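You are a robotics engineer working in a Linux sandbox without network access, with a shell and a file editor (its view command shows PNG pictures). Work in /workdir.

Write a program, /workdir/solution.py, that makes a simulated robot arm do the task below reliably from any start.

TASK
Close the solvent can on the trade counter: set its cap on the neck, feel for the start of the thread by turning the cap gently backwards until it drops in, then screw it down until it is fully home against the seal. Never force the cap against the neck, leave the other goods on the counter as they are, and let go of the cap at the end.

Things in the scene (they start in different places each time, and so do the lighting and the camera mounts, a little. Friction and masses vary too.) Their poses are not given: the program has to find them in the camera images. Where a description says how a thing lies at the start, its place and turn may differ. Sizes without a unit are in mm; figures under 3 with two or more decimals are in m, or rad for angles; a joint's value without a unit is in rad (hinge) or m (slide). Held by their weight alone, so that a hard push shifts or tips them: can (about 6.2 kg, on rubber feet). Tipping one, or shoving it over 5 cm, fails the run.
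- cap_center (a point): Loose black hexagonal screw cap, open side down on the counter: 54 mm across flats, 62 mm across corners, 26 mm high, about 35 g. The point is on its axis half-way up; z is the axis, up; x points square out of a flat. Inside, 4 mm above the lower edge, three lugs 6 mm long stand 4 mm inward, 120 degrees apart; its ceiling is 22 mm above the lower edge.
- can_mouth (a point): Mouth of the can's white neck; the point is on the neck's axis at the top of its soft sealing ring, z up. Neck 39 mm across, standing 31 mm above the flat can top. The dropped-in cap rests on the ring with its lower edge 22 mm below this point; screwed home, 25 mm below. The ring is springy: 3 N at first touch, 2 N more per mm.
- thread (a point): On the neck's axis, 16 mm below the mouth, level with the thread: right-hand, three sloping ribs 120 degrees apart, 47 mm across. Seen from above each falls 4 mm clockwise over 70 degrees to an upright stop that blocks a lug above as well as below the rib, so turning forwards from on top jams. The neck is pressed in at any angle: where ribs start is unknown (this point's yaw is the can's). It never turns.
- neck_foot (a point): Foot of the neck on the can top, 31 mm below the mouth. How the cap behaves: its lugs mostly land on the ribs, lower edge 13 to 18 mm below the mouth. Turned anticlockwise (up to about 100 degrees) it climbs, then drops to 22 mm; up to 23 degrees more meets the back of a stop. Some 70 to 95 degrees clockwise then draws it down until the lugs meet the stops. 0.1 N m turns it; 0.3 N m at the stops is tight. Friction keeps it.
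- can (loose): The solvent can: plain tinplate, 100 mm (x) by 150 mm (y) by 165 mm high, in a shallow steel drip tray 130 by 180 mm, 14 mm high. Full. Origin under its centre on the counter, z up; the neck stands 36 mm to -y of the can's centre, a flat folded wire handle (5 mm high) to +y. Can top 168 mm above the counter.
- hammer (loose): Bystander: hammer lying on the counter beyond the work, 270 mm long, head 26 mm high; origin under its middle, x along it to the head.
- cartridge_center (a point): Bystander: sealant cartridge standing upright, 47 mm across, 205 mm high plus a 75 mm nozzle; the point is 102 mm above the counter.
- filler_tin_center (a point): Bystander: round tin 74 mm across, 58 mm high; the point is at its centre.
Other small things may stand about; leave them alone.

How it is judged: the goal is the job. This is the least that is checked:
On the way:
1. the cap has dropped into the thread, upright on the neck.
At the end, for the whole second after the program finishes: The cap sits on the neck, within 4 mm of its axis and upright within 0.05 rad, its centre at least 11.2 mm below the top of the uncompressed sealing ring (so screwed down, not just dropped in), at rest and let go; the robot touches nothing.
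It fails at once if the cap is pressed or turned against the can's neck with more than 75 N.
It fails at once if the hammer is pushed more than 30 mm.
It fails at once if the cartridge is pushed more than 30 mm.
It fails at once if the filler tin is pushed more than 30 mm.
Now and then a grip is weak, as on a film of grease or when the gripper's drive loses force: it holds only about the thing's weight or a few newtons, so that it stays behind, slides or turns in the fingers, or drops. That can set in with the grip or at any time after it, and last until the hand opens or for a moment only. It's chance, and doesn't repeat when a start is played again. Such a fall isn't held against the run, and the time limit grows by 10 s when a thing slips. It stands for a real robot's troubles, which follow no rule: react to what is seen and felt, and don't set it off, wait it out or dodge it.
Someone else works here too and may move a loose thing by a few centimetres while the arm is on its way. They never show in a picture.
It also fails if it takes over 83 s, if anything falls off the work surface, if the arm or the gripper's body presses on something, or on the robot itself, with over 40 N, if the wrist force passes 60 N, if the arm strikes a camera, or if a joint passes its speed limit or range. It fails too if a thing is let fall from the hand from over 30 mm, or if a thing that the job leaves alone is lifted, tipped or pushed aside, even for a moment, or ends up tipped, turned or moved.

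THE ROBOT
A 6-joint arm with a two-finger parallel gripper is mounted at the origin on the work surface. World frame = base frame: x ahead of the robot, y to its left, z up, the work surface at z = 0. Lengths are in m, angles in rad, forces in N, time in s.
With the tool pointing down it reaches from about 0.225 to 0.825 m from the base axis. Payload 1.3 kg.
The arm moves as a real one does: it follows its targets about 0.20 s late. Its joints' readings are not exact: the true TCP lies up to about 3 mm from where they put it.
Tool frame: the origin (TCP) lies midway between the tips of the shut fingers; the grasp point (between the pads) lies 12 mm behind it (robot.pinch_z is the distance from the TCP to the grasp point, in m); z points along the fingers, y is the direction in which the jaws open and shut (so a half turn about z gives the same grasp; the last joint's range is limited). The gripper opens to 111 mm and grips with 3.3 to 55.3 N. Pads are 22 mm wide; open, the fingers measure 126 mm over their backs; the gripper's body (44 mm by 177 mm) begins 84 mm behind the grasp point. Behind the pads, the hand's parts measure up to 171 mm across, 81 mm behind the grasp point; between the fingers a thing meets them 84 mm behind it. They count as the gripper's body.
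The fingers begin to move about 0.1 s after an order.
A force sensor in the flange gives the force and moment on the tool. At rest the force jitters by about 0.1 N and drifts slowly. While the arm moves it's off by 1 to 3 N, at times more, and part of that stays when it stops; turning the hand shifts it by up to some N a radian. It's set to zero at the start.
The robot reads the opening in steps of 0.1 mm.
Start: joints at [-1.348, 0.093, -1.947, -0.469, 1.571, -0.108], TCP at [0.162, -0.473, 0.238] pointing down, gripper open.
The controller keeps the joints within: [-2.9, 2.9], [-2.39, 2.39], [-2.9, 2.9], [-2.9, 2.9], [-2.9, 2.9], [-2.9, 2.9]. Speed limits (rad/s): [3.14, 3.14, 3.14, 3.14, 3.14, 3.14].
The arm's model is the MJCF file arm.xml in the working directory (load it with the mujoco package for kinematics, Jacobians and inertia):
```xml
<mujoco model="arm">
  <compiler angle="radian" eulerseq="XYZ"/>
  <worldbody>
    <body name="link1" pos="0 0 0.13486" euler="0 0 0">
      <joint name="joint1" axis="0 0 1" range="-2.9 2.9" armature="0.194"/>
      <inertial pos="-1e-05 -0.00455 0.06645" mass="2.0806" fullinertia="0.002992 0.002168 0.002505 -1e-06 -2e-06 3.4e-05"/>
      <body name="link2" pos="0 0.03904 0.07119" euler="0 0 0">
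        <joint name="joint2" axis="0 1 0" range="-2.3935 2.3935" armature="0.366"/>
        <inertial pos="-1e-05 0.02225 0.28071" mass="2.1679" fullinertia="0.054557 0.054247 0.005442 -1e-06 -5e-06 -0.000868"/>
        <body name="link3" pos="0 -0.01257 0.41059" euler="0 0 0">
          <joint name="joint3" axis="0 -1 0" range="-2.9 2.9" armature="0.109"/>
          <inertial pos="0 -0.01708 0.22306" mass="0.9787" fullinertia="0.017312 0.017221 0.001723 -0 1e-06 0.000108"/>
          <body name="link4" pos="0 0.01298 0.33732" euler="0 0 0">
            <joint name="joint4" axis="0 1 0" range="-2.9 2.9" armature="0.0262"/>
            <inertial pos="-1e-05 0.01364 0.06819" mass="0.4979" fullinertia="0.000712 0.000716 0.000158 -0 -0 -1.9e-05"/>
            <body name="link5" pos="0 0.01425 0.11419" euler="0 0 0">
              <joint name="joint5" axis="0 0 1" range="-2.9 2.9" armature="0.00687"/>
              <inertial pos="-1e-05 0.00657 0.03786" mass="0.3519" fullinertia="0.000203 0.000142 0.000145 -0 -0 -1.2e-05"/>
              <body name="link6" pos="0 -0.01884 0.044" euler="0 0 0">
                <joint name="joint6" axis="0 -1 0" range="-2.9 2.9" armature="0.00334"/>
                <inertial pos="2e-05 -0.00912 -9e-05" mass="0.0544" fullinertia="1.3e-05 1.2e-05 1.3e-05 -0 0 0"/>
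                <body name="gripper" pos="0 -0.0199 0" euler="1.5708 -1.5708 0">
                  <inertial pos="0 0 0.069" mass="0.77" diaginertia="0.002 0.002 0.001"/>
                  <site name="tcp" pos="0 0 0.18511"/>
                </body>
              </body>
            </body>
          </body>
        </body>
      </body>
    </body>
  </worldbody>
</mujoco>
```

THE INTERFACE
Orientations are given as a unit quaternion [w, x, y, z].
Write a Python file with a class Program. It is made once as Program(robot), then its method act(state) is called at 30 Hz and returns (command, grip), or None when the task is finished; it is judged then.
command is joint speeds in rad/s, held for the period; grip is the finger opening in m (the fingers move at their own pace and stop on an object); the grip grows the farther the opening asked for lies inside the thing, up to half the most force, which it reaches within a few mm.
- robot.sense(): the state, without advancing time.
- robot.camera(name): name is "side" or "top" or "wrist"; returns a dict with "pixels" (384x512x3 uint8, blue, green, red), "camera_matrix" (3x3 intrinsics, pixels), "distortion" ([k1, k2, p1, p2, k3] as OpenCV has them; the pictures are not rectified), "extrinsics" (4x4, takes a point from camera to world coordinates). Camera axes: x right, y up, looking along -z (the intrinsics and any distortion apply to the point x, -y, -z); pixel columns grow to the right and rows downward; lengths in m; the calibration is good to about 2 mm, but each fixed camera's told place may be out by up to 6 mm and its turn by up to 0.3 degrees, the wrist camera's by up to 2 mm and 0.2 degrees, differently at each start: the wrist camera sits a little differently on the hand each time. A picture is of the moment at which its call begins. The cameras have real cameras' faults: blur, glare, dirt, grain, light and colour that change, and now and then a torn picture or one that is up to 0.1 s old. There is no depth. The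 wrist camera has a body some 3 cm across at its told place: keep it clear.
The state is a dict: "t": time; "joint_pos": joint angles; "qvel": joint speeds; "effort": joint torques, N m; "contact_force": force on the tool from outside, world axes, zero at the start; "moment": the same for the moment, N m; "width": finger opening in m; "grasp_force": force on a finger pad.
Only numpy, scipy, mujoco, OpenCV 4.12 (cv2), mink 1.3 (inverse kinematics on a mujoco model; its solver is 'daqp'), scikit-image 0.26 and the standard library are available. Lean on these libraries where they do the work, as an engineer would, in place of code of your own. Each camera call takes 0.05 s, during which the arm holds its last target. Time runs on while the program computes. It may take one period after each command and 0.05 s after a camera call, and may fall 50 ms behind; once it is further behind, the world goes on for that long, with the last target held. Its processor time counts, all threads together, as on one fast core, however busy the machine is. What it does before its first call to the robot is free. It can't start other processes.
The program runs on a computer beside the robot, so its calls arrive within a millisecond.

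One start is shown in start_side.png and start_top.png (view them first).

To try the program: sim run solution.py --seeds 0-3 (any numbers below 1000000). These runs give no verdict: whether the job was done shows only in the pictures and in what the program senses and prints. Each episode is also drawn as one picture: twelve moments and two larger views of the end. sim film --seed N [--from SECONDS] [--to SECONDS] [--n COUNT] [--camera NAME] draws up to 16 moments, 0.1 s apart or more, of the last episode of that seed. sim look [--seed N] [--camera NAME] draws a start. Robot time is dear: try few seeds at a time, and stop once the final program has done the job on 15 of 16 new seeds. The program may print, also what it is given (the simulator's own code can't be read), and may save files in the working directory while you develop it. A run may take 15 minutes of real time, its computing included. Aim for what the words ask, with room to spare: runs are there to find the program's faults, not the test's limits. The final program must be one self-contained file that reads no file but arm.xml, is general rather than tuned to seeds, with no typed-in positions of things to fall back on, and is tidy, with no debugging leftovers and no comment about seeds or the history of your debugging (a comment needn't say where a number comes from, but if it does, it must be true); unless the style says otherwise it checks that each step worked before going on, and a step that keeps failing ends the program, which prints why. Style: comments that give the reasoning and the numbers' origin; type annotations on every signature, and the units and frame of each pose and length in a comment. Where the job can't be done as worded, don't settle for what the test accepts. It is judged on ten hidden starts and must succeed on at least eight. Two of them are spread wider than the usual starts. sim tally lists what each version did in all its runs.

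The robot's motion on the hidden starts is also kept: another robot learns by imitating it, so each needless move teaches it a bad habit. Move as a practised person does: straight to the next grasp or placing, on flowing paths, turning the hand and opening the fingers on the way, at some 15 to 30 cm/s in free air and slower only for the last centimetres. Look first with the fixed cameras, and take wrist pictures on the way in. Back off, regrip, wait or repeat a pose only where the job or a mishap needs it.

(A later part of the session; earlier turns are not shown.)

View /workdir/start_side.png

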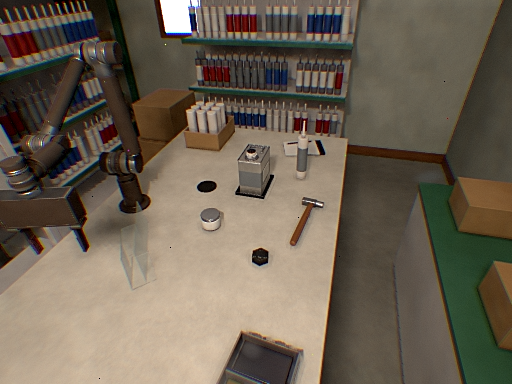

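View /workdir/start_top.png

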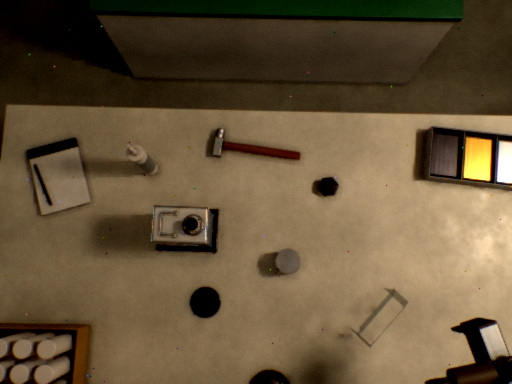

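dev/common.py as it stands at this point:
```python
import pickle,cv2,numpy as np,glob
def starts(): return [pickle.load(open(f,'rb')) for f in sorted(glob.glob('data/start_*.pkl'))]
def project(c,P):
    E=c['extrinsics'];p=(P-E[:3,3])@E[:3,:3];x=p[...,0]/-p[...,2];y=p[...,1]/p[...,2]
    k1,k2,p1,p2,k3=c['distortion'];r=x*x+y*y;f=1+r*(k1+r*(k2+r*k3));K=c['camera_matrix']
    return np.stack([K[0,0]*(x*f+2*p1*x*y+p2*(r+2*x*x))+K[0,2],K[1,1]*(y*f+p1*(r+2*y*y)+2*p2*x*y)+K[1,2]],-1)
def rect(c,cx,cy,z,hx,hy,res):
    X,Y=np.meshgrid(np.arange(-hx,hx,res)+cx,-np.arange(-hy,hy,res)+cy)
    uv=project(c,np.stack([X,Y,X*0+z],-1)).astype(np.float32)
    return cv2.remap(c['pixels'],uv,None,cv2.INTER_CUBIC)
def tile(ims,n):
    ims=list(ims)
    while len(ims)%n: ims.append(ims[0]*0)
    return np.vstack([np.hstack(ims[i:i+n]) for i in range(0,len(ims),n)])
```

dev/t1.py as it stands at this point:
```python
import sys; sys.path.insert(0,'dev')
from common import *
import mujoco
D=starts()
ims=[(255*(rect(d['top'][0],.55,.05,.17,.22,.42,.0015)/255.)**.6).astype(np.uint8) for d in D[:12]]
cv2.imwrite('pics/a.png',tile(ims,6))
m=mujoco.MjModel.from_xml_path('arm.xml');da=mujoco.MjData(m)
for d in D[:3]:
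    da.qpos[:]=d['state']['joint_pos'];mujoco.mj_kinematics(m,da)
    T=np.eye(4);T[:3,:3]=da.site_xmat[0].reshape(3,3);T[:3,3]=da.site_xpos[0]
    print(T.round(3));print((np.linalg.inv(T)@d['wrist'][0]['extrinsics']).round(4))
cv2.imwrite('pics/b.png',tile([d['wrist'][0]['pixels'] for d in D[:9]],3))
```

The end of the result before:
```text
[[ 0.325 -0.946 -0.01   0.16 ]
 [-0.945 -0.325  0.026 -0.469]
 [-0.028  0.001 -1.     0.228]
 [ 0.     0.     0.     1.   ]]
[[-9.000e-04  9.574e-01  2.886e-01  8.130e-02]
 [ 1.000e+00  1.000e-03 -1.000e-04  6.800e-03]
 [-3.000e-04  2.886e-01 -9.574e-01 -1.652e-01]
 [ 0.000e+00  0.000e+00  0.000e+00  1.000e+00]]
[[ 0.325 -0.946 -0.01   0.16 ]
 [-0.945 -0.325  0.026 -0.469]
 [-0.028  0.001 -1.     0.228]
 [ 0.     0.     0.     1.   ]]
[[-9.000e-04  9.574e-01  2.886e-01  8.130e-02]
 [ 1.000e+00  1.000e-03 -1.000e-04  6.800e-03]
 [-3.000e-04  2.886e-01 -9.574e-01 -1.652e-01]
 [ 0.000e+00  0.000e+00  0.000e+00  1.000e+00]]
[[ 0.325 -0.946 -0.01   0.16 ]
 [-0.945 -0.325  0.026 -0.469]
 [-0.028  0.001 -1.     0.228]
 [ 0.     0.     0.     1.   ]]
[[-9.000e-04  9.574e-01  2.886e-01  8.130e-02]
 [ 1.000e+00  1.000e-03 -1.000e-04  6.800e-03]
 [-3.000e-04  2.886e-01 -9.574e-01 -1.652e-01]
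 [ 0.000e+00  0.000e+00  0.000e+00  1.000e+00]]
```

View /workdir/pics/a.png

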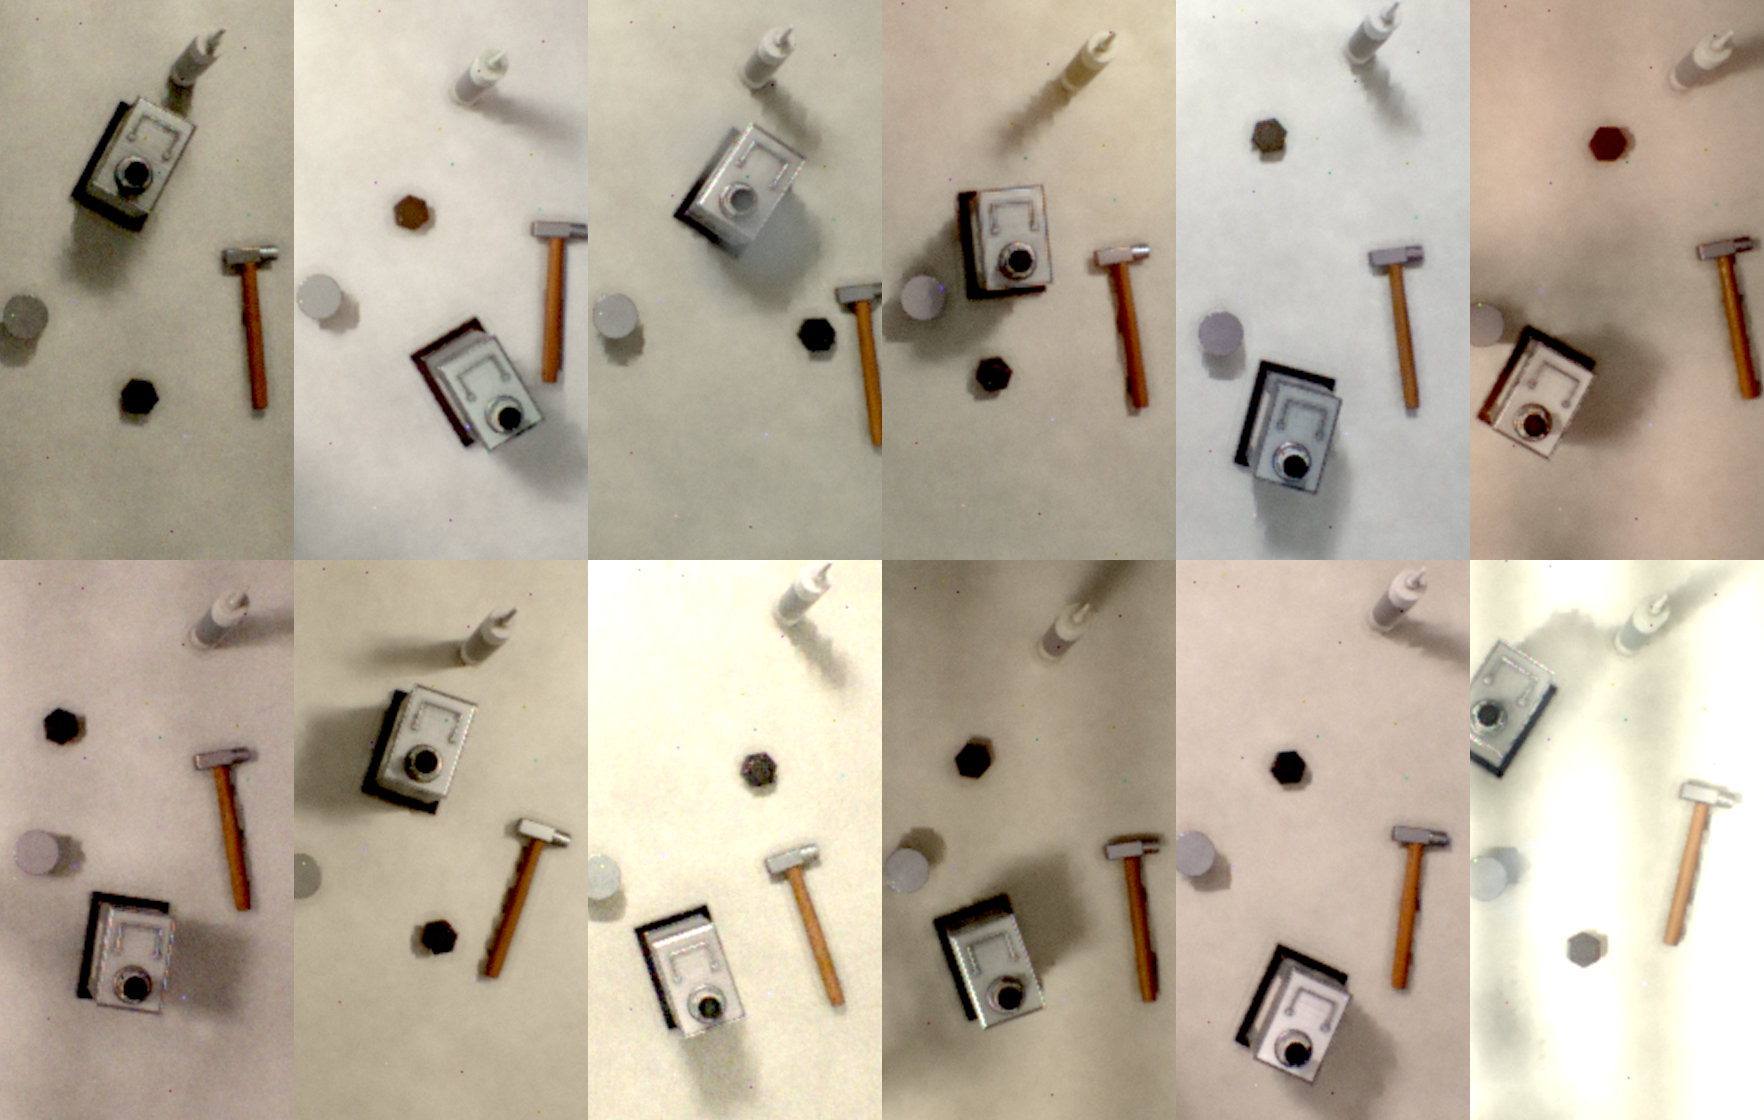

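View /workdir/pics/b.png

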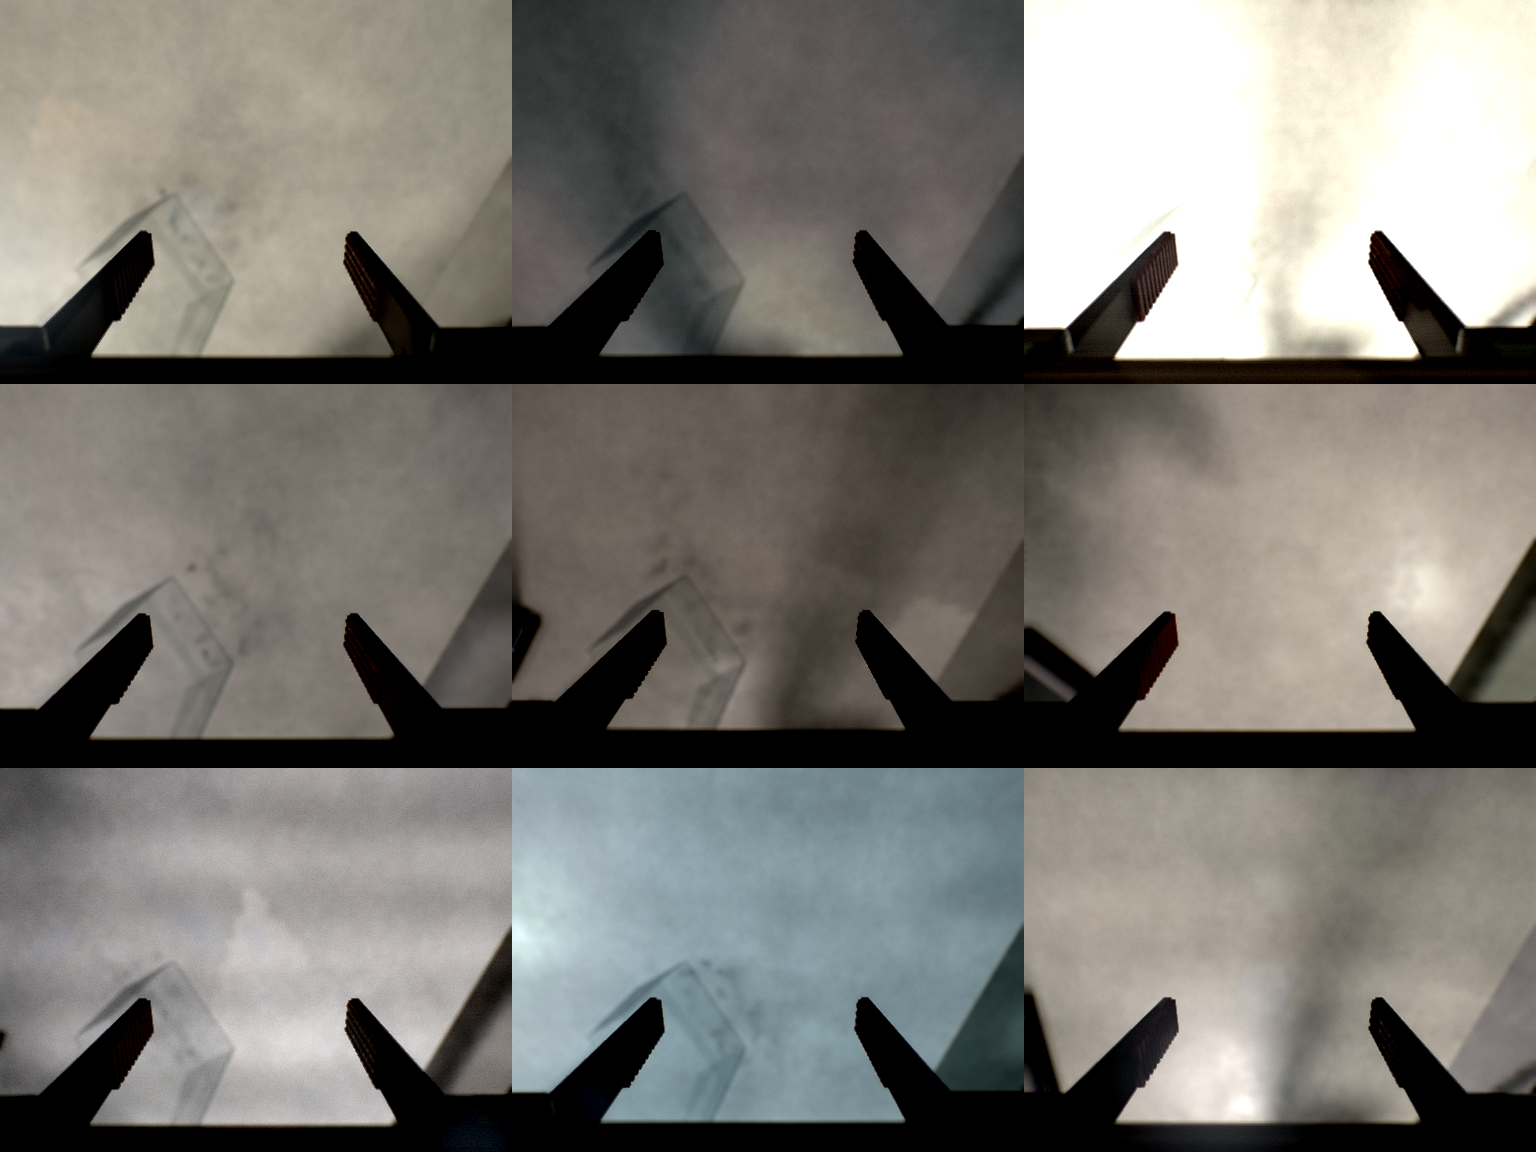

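```bash
cd /workdir; cat > dev/vis.py <<'E'
import cv2, numpy as np
from scipy import ndimage
MOUTH_Z=.199; CAN_TOP=.168
def unit(a): return np.stack([np.cos(a),np.sin(a)],-1)
def at_height(xy,z):
    xy=np.asarray(xy,float); z=np.broadcast_to(z,np.broadcast_shapes(xy.shape[:-1],np.shape(z)))
    return np.concatenate([np.broadcast_to(xy,z.shape+(2,)),z[...,None]],-1)
class Picture:
    def __init__(s,shot):
        s.K=shot['camera_matrix'];s.dist=shot['distortion'];s.pose=shot['extrinsics'].copy()
        g=cv2.cvtColor(shot['pixels'],cv2.COLOR_BGR2GRAY)
        s.shade=cv2.GaussianBlur(np.log(g.astype(np.float32)+20),(0,0),.7)
    def project(s,P):
        p=((P-s.pose[:3,3])@s.pose[:3,:3]).astype(np.float32);x=p[...,0]/-p[...,2];y=p[...,1]/p[...,2]
        k1,k2,p1,p2,k3=map(float,s.dist);r=np.minimum(x*x+y*y,1.5);f=1+r*(k1+r*(k2+r*k3));K=s.K.astype(np.float32)
        return np.stack([K[0,0]*(x*f+2*p1*x*y+p2*(r+2*x*x))+K[0,2],K[1,1]*(y*f+p1*(r+2*y*y)+2*p2*x*y)+K[1,2]],-1)
    def at_pixels(s,uv):
        flat=uv.reshape(-1,2).astype(np.float32);n=len(flat)
        flat=np.pad(flat,((0,-n%256),(0,0))).reshape(-1,256,2)
        return cv2.remap(s.shade,flat,None,cv2.INTER_LINEAR,borderMode=cv2.BORDER_REPLICATE).ravel()[:n].reshape(uv.shape[:-1])
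    def sample(s,P): return s.at_pixels(s.project(P))
def grid(c,half,step):
    return np.stack(np.meshgrid(np.arange(-half[0],half[0],step)+c[0],np.arange(-half[1],half[1],step)+c[1],indexing='ij'),-1)
def dark_spots(pic,G,z,inner,outer,count):
    step=G[1,0,0]-G[0,0,0]
    plan=pic.sample(at_height(G,z))
    k=int(round(1.6*inner/step))|1
    core=cv2.blur(plan,(k,k))
    sm=cv2.blur(plan,(3,3))
    ring=np.stack([np.roll(sm,tuple(o),(0,1)) for o in np.round(unit(np.arange(12)*np.pi/6)*outer/step).astype(int)])
    ring.sort(0)
    sc=ring[1:5].mean(0)-core
    pk=np.argwhere(sc==cv2.dilate(sc,np.ones((9,9))))
    pk=pk[np.argsort(-sc[tuple(pk.T)])[:count]]
    return G[tuple(pk.T)],sc[tuple(pk.T)]
def rect_pts(hx,hy,n=8):
    t=np.linspace(-.85,.85,n);o=np.ones(n)
    P=np.array([np.c_[o*hx,t*hy],np.c_[-o*hx,t*hy],np.c_[t*hx,o*hy],np.c_[t*hx,-o*hy]])
    N=np.array([[1,0],[-1,0],[0,1],[0,-1]])[:,None,:]*np.ones((1,n,1))
    return P,N
def find_can(pic,G):
    spots,sc=dark_spots(pic,G,MOUTH_Z,.014,.024,10)
    P,N=rect_pts(.05,.075);P=P+[0,.036]
    yaw=np.radians(np.arange(0,360,4.))
    R=np.stack([unit(yaw),unit(yaw+np.pi/2)],1)
    pts=P[:,:,None]+N[:,:,None]*np.arange(-.006,.0061,.003)[:,None]
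    W=np.einsum('snkj,yjl->ysnkl',pts,R)
    out=[]
    for c,s in zip(spots,sc):
        v=pic.sample(at_height(W+c,CAN_TOP))
        e=np.abs(np.median(np.diff(v,axis=-1),axis=2)).max(-1)
        e=np.exp(np.log(e+.01).mean(-1))
        out.append((e.max()*np.sqrt(max(min(s,.6),0)),c,yaw[e.argmax()],e.max(),s))
    out.sort(key=lambda o:-o[0])
    return out
def find_cap(pic,G):
    spots,sc=dark_spots(pic,G,.02,.024,.040,6)
    return spots,sc
def cartridge_score(pic,G):
    d=G-pic.pose[:2,3];d/=np.linalg.norm(d,axis=-1,keepdims=True);n=np.stack([-d[...,1],d[...,0]],-1)
    off=np.array([-.030,-.017,.017,.030])
    z=np.linspace(.03,.18,6)
    xy=G[...,None,:]+off[:,None]*n[...,None,:]
    v=pic.sample(at_height(xy[...,None,:],z))
    l=v[...,0,:]-v[...,1,:];r=v[...,3,:]-v[...,2,:]
    return np.clip(np.minimum(l,r),-.3,.3).mean(-1)
E
cat > dev/t2.py <<'E'
import sys,time; sys.path.insert(0,'dev')
from common import *
from vis import *
D=starts();ims=[]
G=grid((.53,0),(.3,.5),.003)
for k,d in enumerate(D):
    t=time.time();p=Picture(d['top'][0]);o=find_can(p,G);s,sc=find_cap(p,G);t1=time.time()
    print(k,[(round(float(a[0]),3),a[1].round(3).tolist(),round(np.degrees(a[2]))) for a in o[:2]],s[:2].round(3).tolist(),sc[:3].round(2),round(t1-t,3))
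    G2=grid((.53,0),(.3,.55),.006);q=Picture(d['side'][0])
    a=cartridge_score(p,G2);b=cartridge_score(q,G2);c=np.minimum(a,b)+.3*(a+b)
    i=np.unravel_index(c.argmax(),c.shape);print('    cart',G2[i].round(3),a[i],b[i],time.time()-t1)
    im=np.vstack([d['top'][0]['pixels'][90:330],d['side'][0]['pixels'][100:300]])
    for pic,oy in((p,-90),(q,140)):
      for P,col in((np.r_[o[0][1],MOUTH_Z],(0,0,255)),(np.r_[s[0],.02],(0,255,0)),(np.r_[G2[i],.2],(255,0,0)),(np.r_[G2[i],0],(255,0,0))):
        u=pic.project(P);cv2.circle(im,(int(u[0]),int(u[1]+oy)),3,col,-1)
    ims.append(im[:,60:400])
cv2.imwrite('pics/a.png',tile(ims,6))
E
python dev/t2.py
```

View /workdir/pics/a.png

```text
0 [(0.193, [0.533, 0.208], 332), (0.068, [0.59, 0.325], 152)] [[0.56, -0.149], [0.659, -0.482]] [1.45 1.16 1.09] 0.058
    cart [0.632 0.398] 0.29999998 0.25743997 0.11375689506530762
1 [(0.15, [0.647, -0.152], 32), (0.063, [0.56, -0.035], 208)] [[0.53, 0.16], [0.656, -0.482]] [1.43 1.37 1.36] 0.046
    cart [0.626 0.374] 0.09022752 0.24364527 0.06869149208068848
2 [(0.116, [0.557, 0.172], 328), (0.05, [0.491, 0.19], 236)] [[0.71, -0.044], [0.665, -0.494]] [1.7  1.18 0.89] 0.046
    cart [0.608 0.374] 0.15105173 0.21691984 0.06490874290466309
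3 [(0.186, [0.536, 0.082], 4), (0.059, [0.452, 0.118], 228)] [[0.509, -0.11], [0.65, -0.485]] [1.48 1.11 1.06] 0.046
    cart [0.65  0.386] 0.26462713 0.27348086 0.06605219841003418
4 [(0.157, [0.506, -0.224], 344), (0.057, [0.521, -0.095], 164)] [[0.659, -0.494], [0.485, 0.283]] [1.38 1.34 1.15] 0.046
    cart [0.638 0.428] 0.2358451 0.22196782 0.07416868209838867
5 [(0.245, [0.428, -0.164], 332), (0.069, [0.383, -0.086], 196)] [[0.563, 0.28], [0.653, -0.482]] [1.47 1.3  1.3 ] 0.044
    cart [ 0.446 -0.184] 0.18980734 0.08333283 0.06722187995910645
6 [(0.19, [0.533, -0.167], 352), (0.075, [0.536, -0.044], 172)] [[0.431, 0.241], [0.662, -0.485]] [1.8  1.27 1.19] 0.046
    cart [0.686 0.368] 0.15727255 0.15820514 0.06533312797546387
7 [(0.139, [0.527, 0.166], 344), (0.072, [0.467, 0.229], 200)] [[0.569, -0.11], [0.542, 0.181]] [1.74 1.32 1.17] 0.045
    cart [0.632 0.368] 0.25464702 0.19170372 0.06852555274963379
8 [(0.15, [0.509, -0.197], 20), (0.074, [0.461, -0.062], 200)] [[0.671, -0.497], [0.617, 0.163]] [1.63 1.6  1.29] 0.047
    cart [0.656 0.428] 0.14593206 0.29999998 0.06873774528503418
9 [(0.3, [0.518, -0.182], 20), (0.056, [0.428, -0.125], 296)] [[0.479, 0.187], [0.542, -0.209]] [1.48 1.26 0.84] 0.047
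    cart [0.614 0.374] 0.15123652 0.16924798 0.06849312782287598
10 [(0.175, [0.509, -0.266], 340), (0.051, [0.437, -0.212], 320)] [[0.515, 0.169], [0.527, -0.299]] [2.   1.29 1.26] 0.047
    cart [ 0.554 -0.148] 0.13813631 0.13163291 0.06802821159362793
11 [(0.127, [0.362, 0.235], 328), (0.071, [0.395, 0.187], 56)] [[0.656, -0.494], [0.368, 0.262]] [1.   0.93 0.88] 0.047
    cart [0.602 0.38 ] 0.06271418 0.07844178 0.06881427764892578
12 [(0.191, [0.413, -0.11], 340), (0.08, [0.719, -0.497], 68)] [[0.53, 0.301], [0.419, -0.125]] [1.6  1.48 0.98] 0.046
    cart [0.29  0.104] 0.22023447 0.14815012 0.06853604316711426
13 [(0.111, [0.518, -0.179], 344), (0.052, [0.749, 0.148], 180)] [[0.587, 0.307], [0.659, -0.482]] [1.66 1.08 1.04] 0.045
    cart [0.644 0.392] 0.26312175 0.26365852 0.07405638694763184
14 [(0.357, [0.44, -0.068], 24), (0.083, [0.689, -0.497], 172)] [[0.464, 0.256], [0.44, -0.08]] [1.77 1.25 0.91] 0.047
    cart [0.632 0.416] 0.18146597 0.16164733 0.0690314769744873
15 [(0.256, [0.458, 0.214], 328), (0.11, [0.731, -0.443], 92)] [[0.476, 0.232], [0.497, -0.197]] [1.49 1.46 0.96] 0.045
    cart [0.326 0.062] 0.29999998 0.102292635 0.06880664825439453
```

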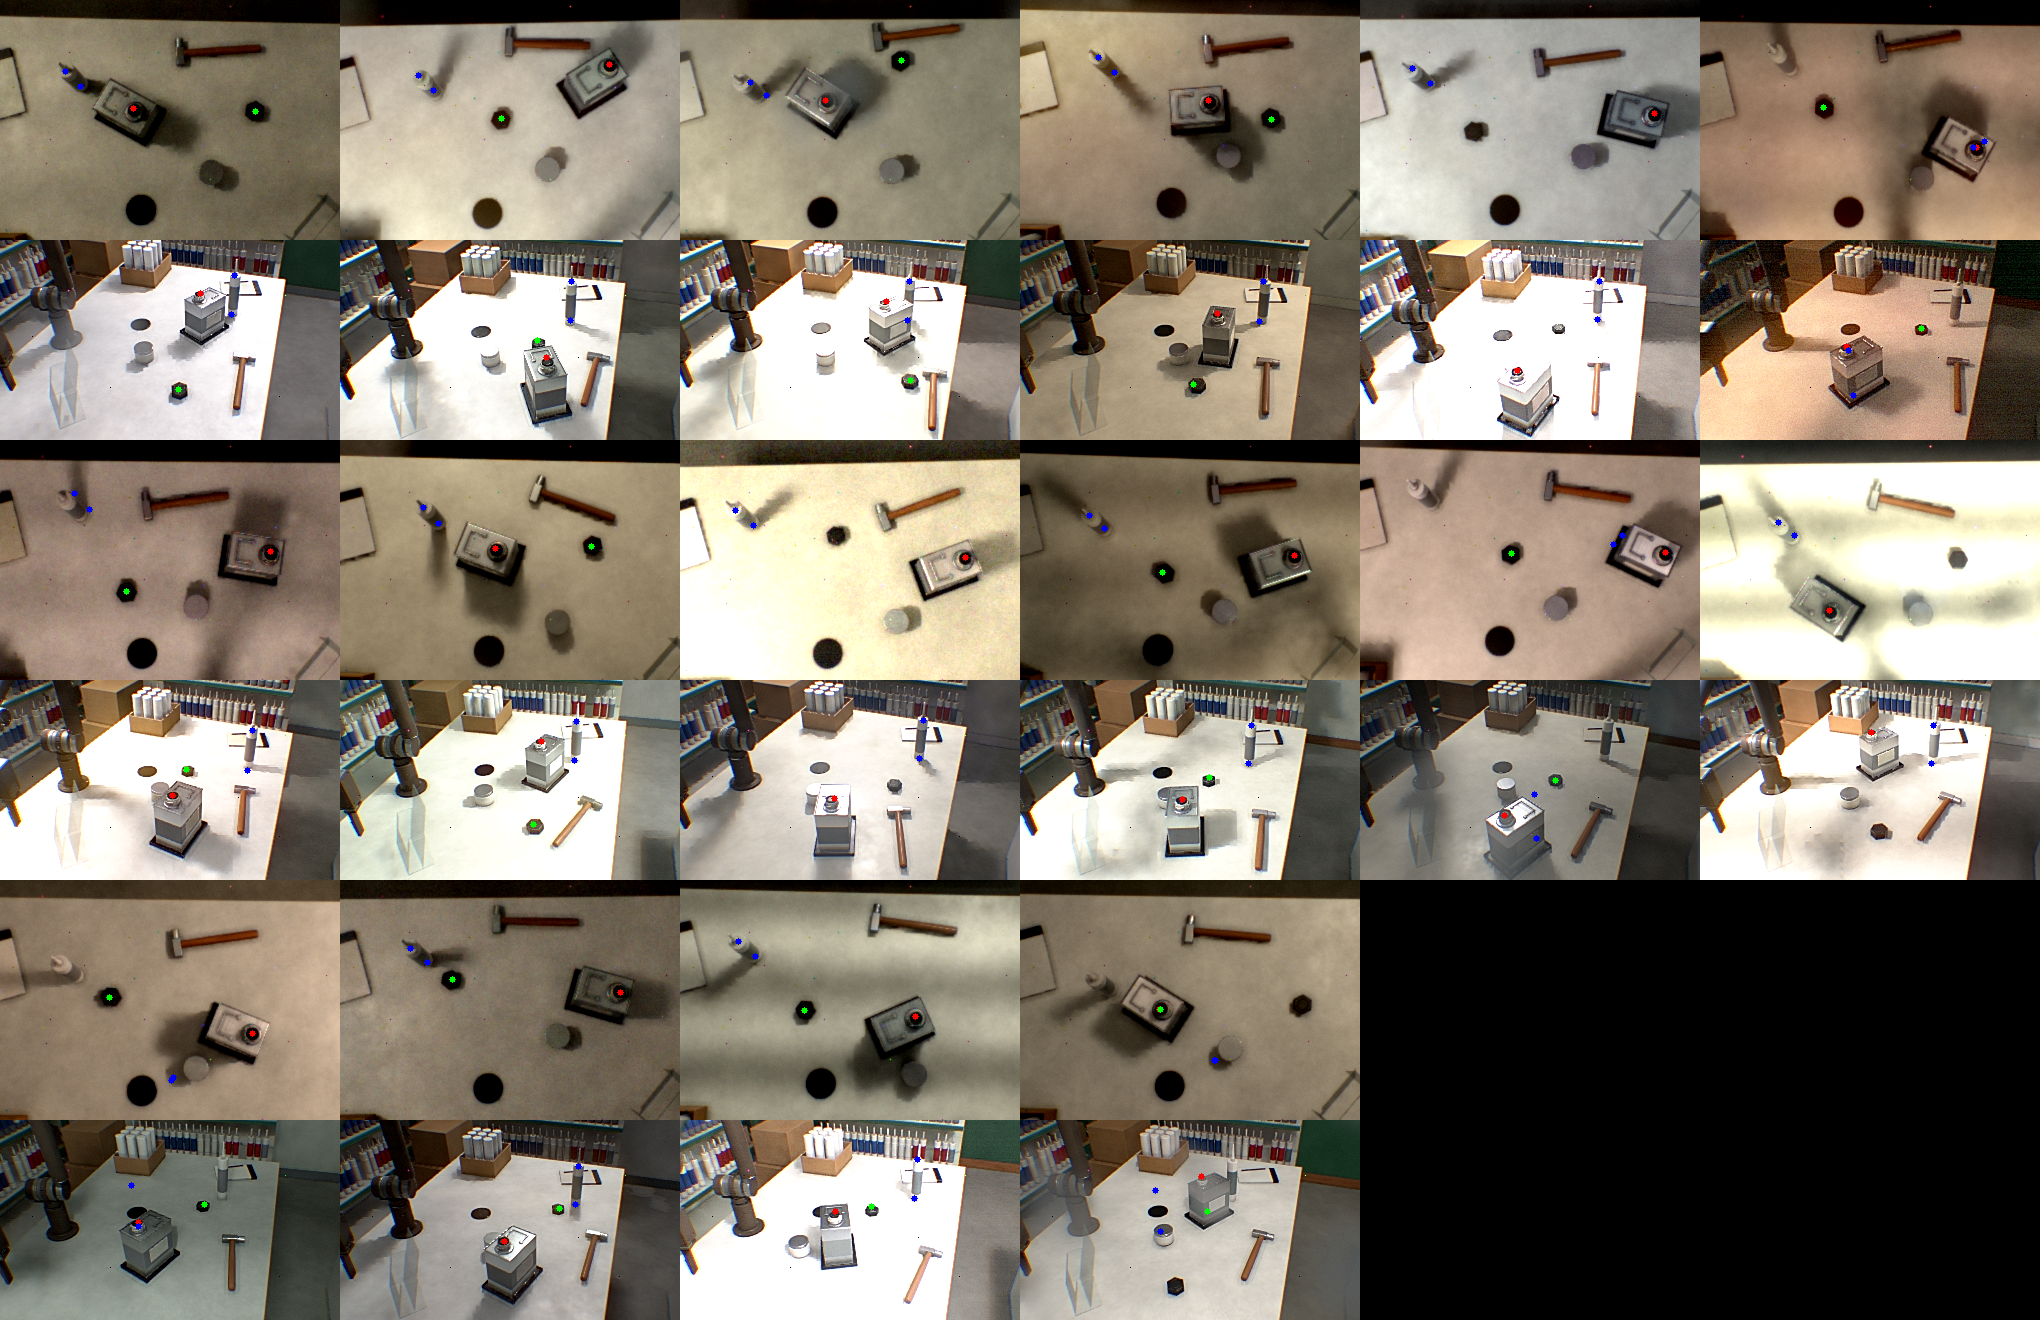

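```bash
cd /workdir; mkdir -p logs; cat > dev/explore.py <<'E'
import sys,pickle,os,time; sys.path.insert(0,'dev')
import numpy as np, mujoco, mink
from vis import *
DT=1/30
def down(y): return np.array([[np.cos(y),np.sin(y),0],[np.sin(y),-np.cos(y),0],[0,0,-1]])
class Program:
    def __init__(s,r):
        s.r=r;s.m=mujoco.MjModel.from_xml_path('arm.xml');s.c=mink.Configuration(s.m)
        s.task=mink.FrameTask('tcp','site',1.,.3);s.g=s.run();s.grip=.111
        s.f=open(f'logs/e_{time.time():.3f}.pkl','wb')
    def log(s,*a): pickle.dump(a,s.f);s.f.flush()
    def act(s,st):
        s.st=st;c=next(s.g,None)
        if c is None: return None
        s.log('s',st,c,s.c.q.copy());return c,s.grip
    def step(s,p,y):
        q=s.c.q.copy();s.task.set_target(mink.SE3.from_rotation_and_translation(mink.SO3.from_matrix(down(y)),p))
        for _ in range(2): s.c.integrate_inplace(mink.solve_ik(s.c,[s.task],DT,'daqp',1e-6),DT)
        s.p=p;s.y=y;return (s.c.q-q)/DT
    def cam(s,n):
        a=s.r.sense();c=s.r.camera(n);s.log('c',n,c,a);return c
    def go(s,p,y,T,shots=0):
        p0,y0=s.p,s.y;n=int(T*30)
        for i in range(1,n+1):
            u=i/n;u=u*u*u*(10-15*u+6*u*u)
            if shots and i%shots==0:s.cam('wrist')
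            yield s.step(p0+(np.array(p)-p0)*u,y0+(y-y0)*u)
    def run(s):
        s.c.update(s.st['joint_pos']);T=s.c.get_transform_frame_to_world('tcp','site');R=T.rotation().as_matrix()
        s.p=T.translation();s.y=np.arctan2(R[1,0],R[0,0])
        for i in range(20): yield np.zeros(6)
        pic=Picture(s.cam('top'));G=grid((.53,0),(.3,.42),.003)
        neck=find_can(pic,G)[0][1];sp,_=find_cap(pic,G);cap=[a for a in sp if np.linalg.norm(a-neck)>.12][0]
        s.log('i',neck,cap);s.grip=.08
        y=np.arctan2(cap[1],cap[0])
        yield from s.go([*s.p[:2],.26],s.y,.7)
        yield from s.go([*cap,.26],y,3,15)
        for z in (.26,.15,.07):
            yield from s.go([*cap,z],y,1);yield from s.go(s.p,y,.5);s.cam('wrist')
        yield from s.go([*cap,.28],y,1.5,8)
        y=np.arctan2(neck[1],neck[0]);d=unit(y)
        for o,z in((-.07,.27),(-.04,.24),(0,.23)):
            yield from s.go([*(neck+o*d),z],y,1.5);yield from s.go(s.p,y,.5);s.cam('wrist')
        yield from s.go(s.p,y+2,2.5);yield from s.go(s.p,s.y,.7);s.cam('wrist')
        yield from s.go(s.p,y,2.5);yield from s.go(s.p,s.y,.7)
E
sim run dev/explore.py --seeds 3-4
cat >> dev/common.py <<'E'
def load(f):
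    o=[];h=open(f,'rb')
    while True:
        try:o.append(pickle.load(h))
        except Exception: return o
import mujoco
_m=mujoco.MjModel.from_xml_path('arm.xml');_d=mujoco.MjData(_m)
def fk(q):
    _d.qpos[:]=q;mujoco.mj_kinematics(_m,_d);T=np.eye(4);T[:3,:3]=_d.site_xmat[0].reshape(3,3);T[:3,3]=_d.site_xpos[0];return T
def plot(t,panels,path,W=1500,H=170):
    cols=[(0,0,220),(0,150,0),(220,0,0),(0,160,200),(180,0,180),(0,0,0)];out=[]
    for name,Y in panels:
        Y=np.asarray(Y,float).reshape(len(t),-1);im=np.full((H,W,3),255,np.uint8);lo,hi=np.nanmin(Y),np.nanmax(Y)+1e-9
        X=lambda a:60+(a-t[0])/(t[-1]-t[0])*(W-70);V=lambda a:H-12-(a-lo)/(hi-lo)*(H-24)
        for k in range(int(t[0])+1,int(t[-1])+1):
            cv2.line(im,(int(X(k)),0),(int(X(k)),H),(225,)*3);cv2.putText(im,str(k),(int(X(k)),H-2),0,.35,(0,0,0))
        for v in np.linspace(lo,hi,5):
            cv2.line(im,(60,int(V(v))),(W,int(V(v))),(225,)*3);cv2.putText(im,f'{v:.4g}',(0,int(V(v))+4),0,.38,(0,0,0))
        for j in range(Y.shape[1]): cv2.polylines(im,[np.c_[X(t),V(Y[:,j])].astype(np.int32)],False,cols[j%6],1,cv2.LINE_AA)
        cv2.putText(im,name,(70,14),0,.5,(0,0,0));im[-1]=0;out.append(im)
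    cv2.imwrite(path,np.vstack(out))
E
cat > dev/t3.py <<'E'
import sys,time; sys.path.insert(0,'dev')
from common import *
ims=[]
for f in sorted(glob.glob('logs/e_*')):
    L=load(f);S=[l for l in L if l[0]=='s'];ims+=[l[2]['pixels'] for l in L if l[0]=='c' and l[1]=='wrist'][3:]
t=np.array([s[1]['t'] for s in S]);g=lambda k:np.array([s[1][k] for s in S]);qt=np.array([s[3] for s in S])
P=np.array([fk(q)[:3,3] for q in g('joint_pos')]);Pt=np.array([fk(q)[:3,3] for q in qt])
plot(t,[('q-qt',np.clip(g('joint_pos')-qt,-.03,.03)),('p-pt mm',np.clip(P-Pt,-.015,.015)*1e3),('qvel',g('qvel')),('cmd',[s[2] for s in S]),('F',g('contact_force')),('M',g('moment')),('dt',np.diff(t,prepend=0))],'pics/a.png')
cv2.imwrite('pics/b.png',tile([ims[i] for i in (3,4,5,11,12,13,14,18,20,26,27,28)],4))
E
python dev/t3.py
```

View /workdir/pics/a.png

View /workdir/pics/b.png

```text
seed 3: ran (25.02 s)
  peaks (forces smoothed over 0.04 s; joint_speed as a share of its limit): {'wrist_N': 1.82, 'joint_speed': 0.48}; upsets: ['cap was moved 25 mm at 3.7 s']
seed 4: ran (25.02 s)
  peaks (forces smoothed over 0.04 s; joint_speed as a share of its limit): {'wrist_N': 2.68, 'joint_speed': 0.48}
seed 3 drawn, picture: /workdir/pics/film_18_3.png
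seed 4 drawn, picture: /workdir/pics/film_18_4.png
2 run
```

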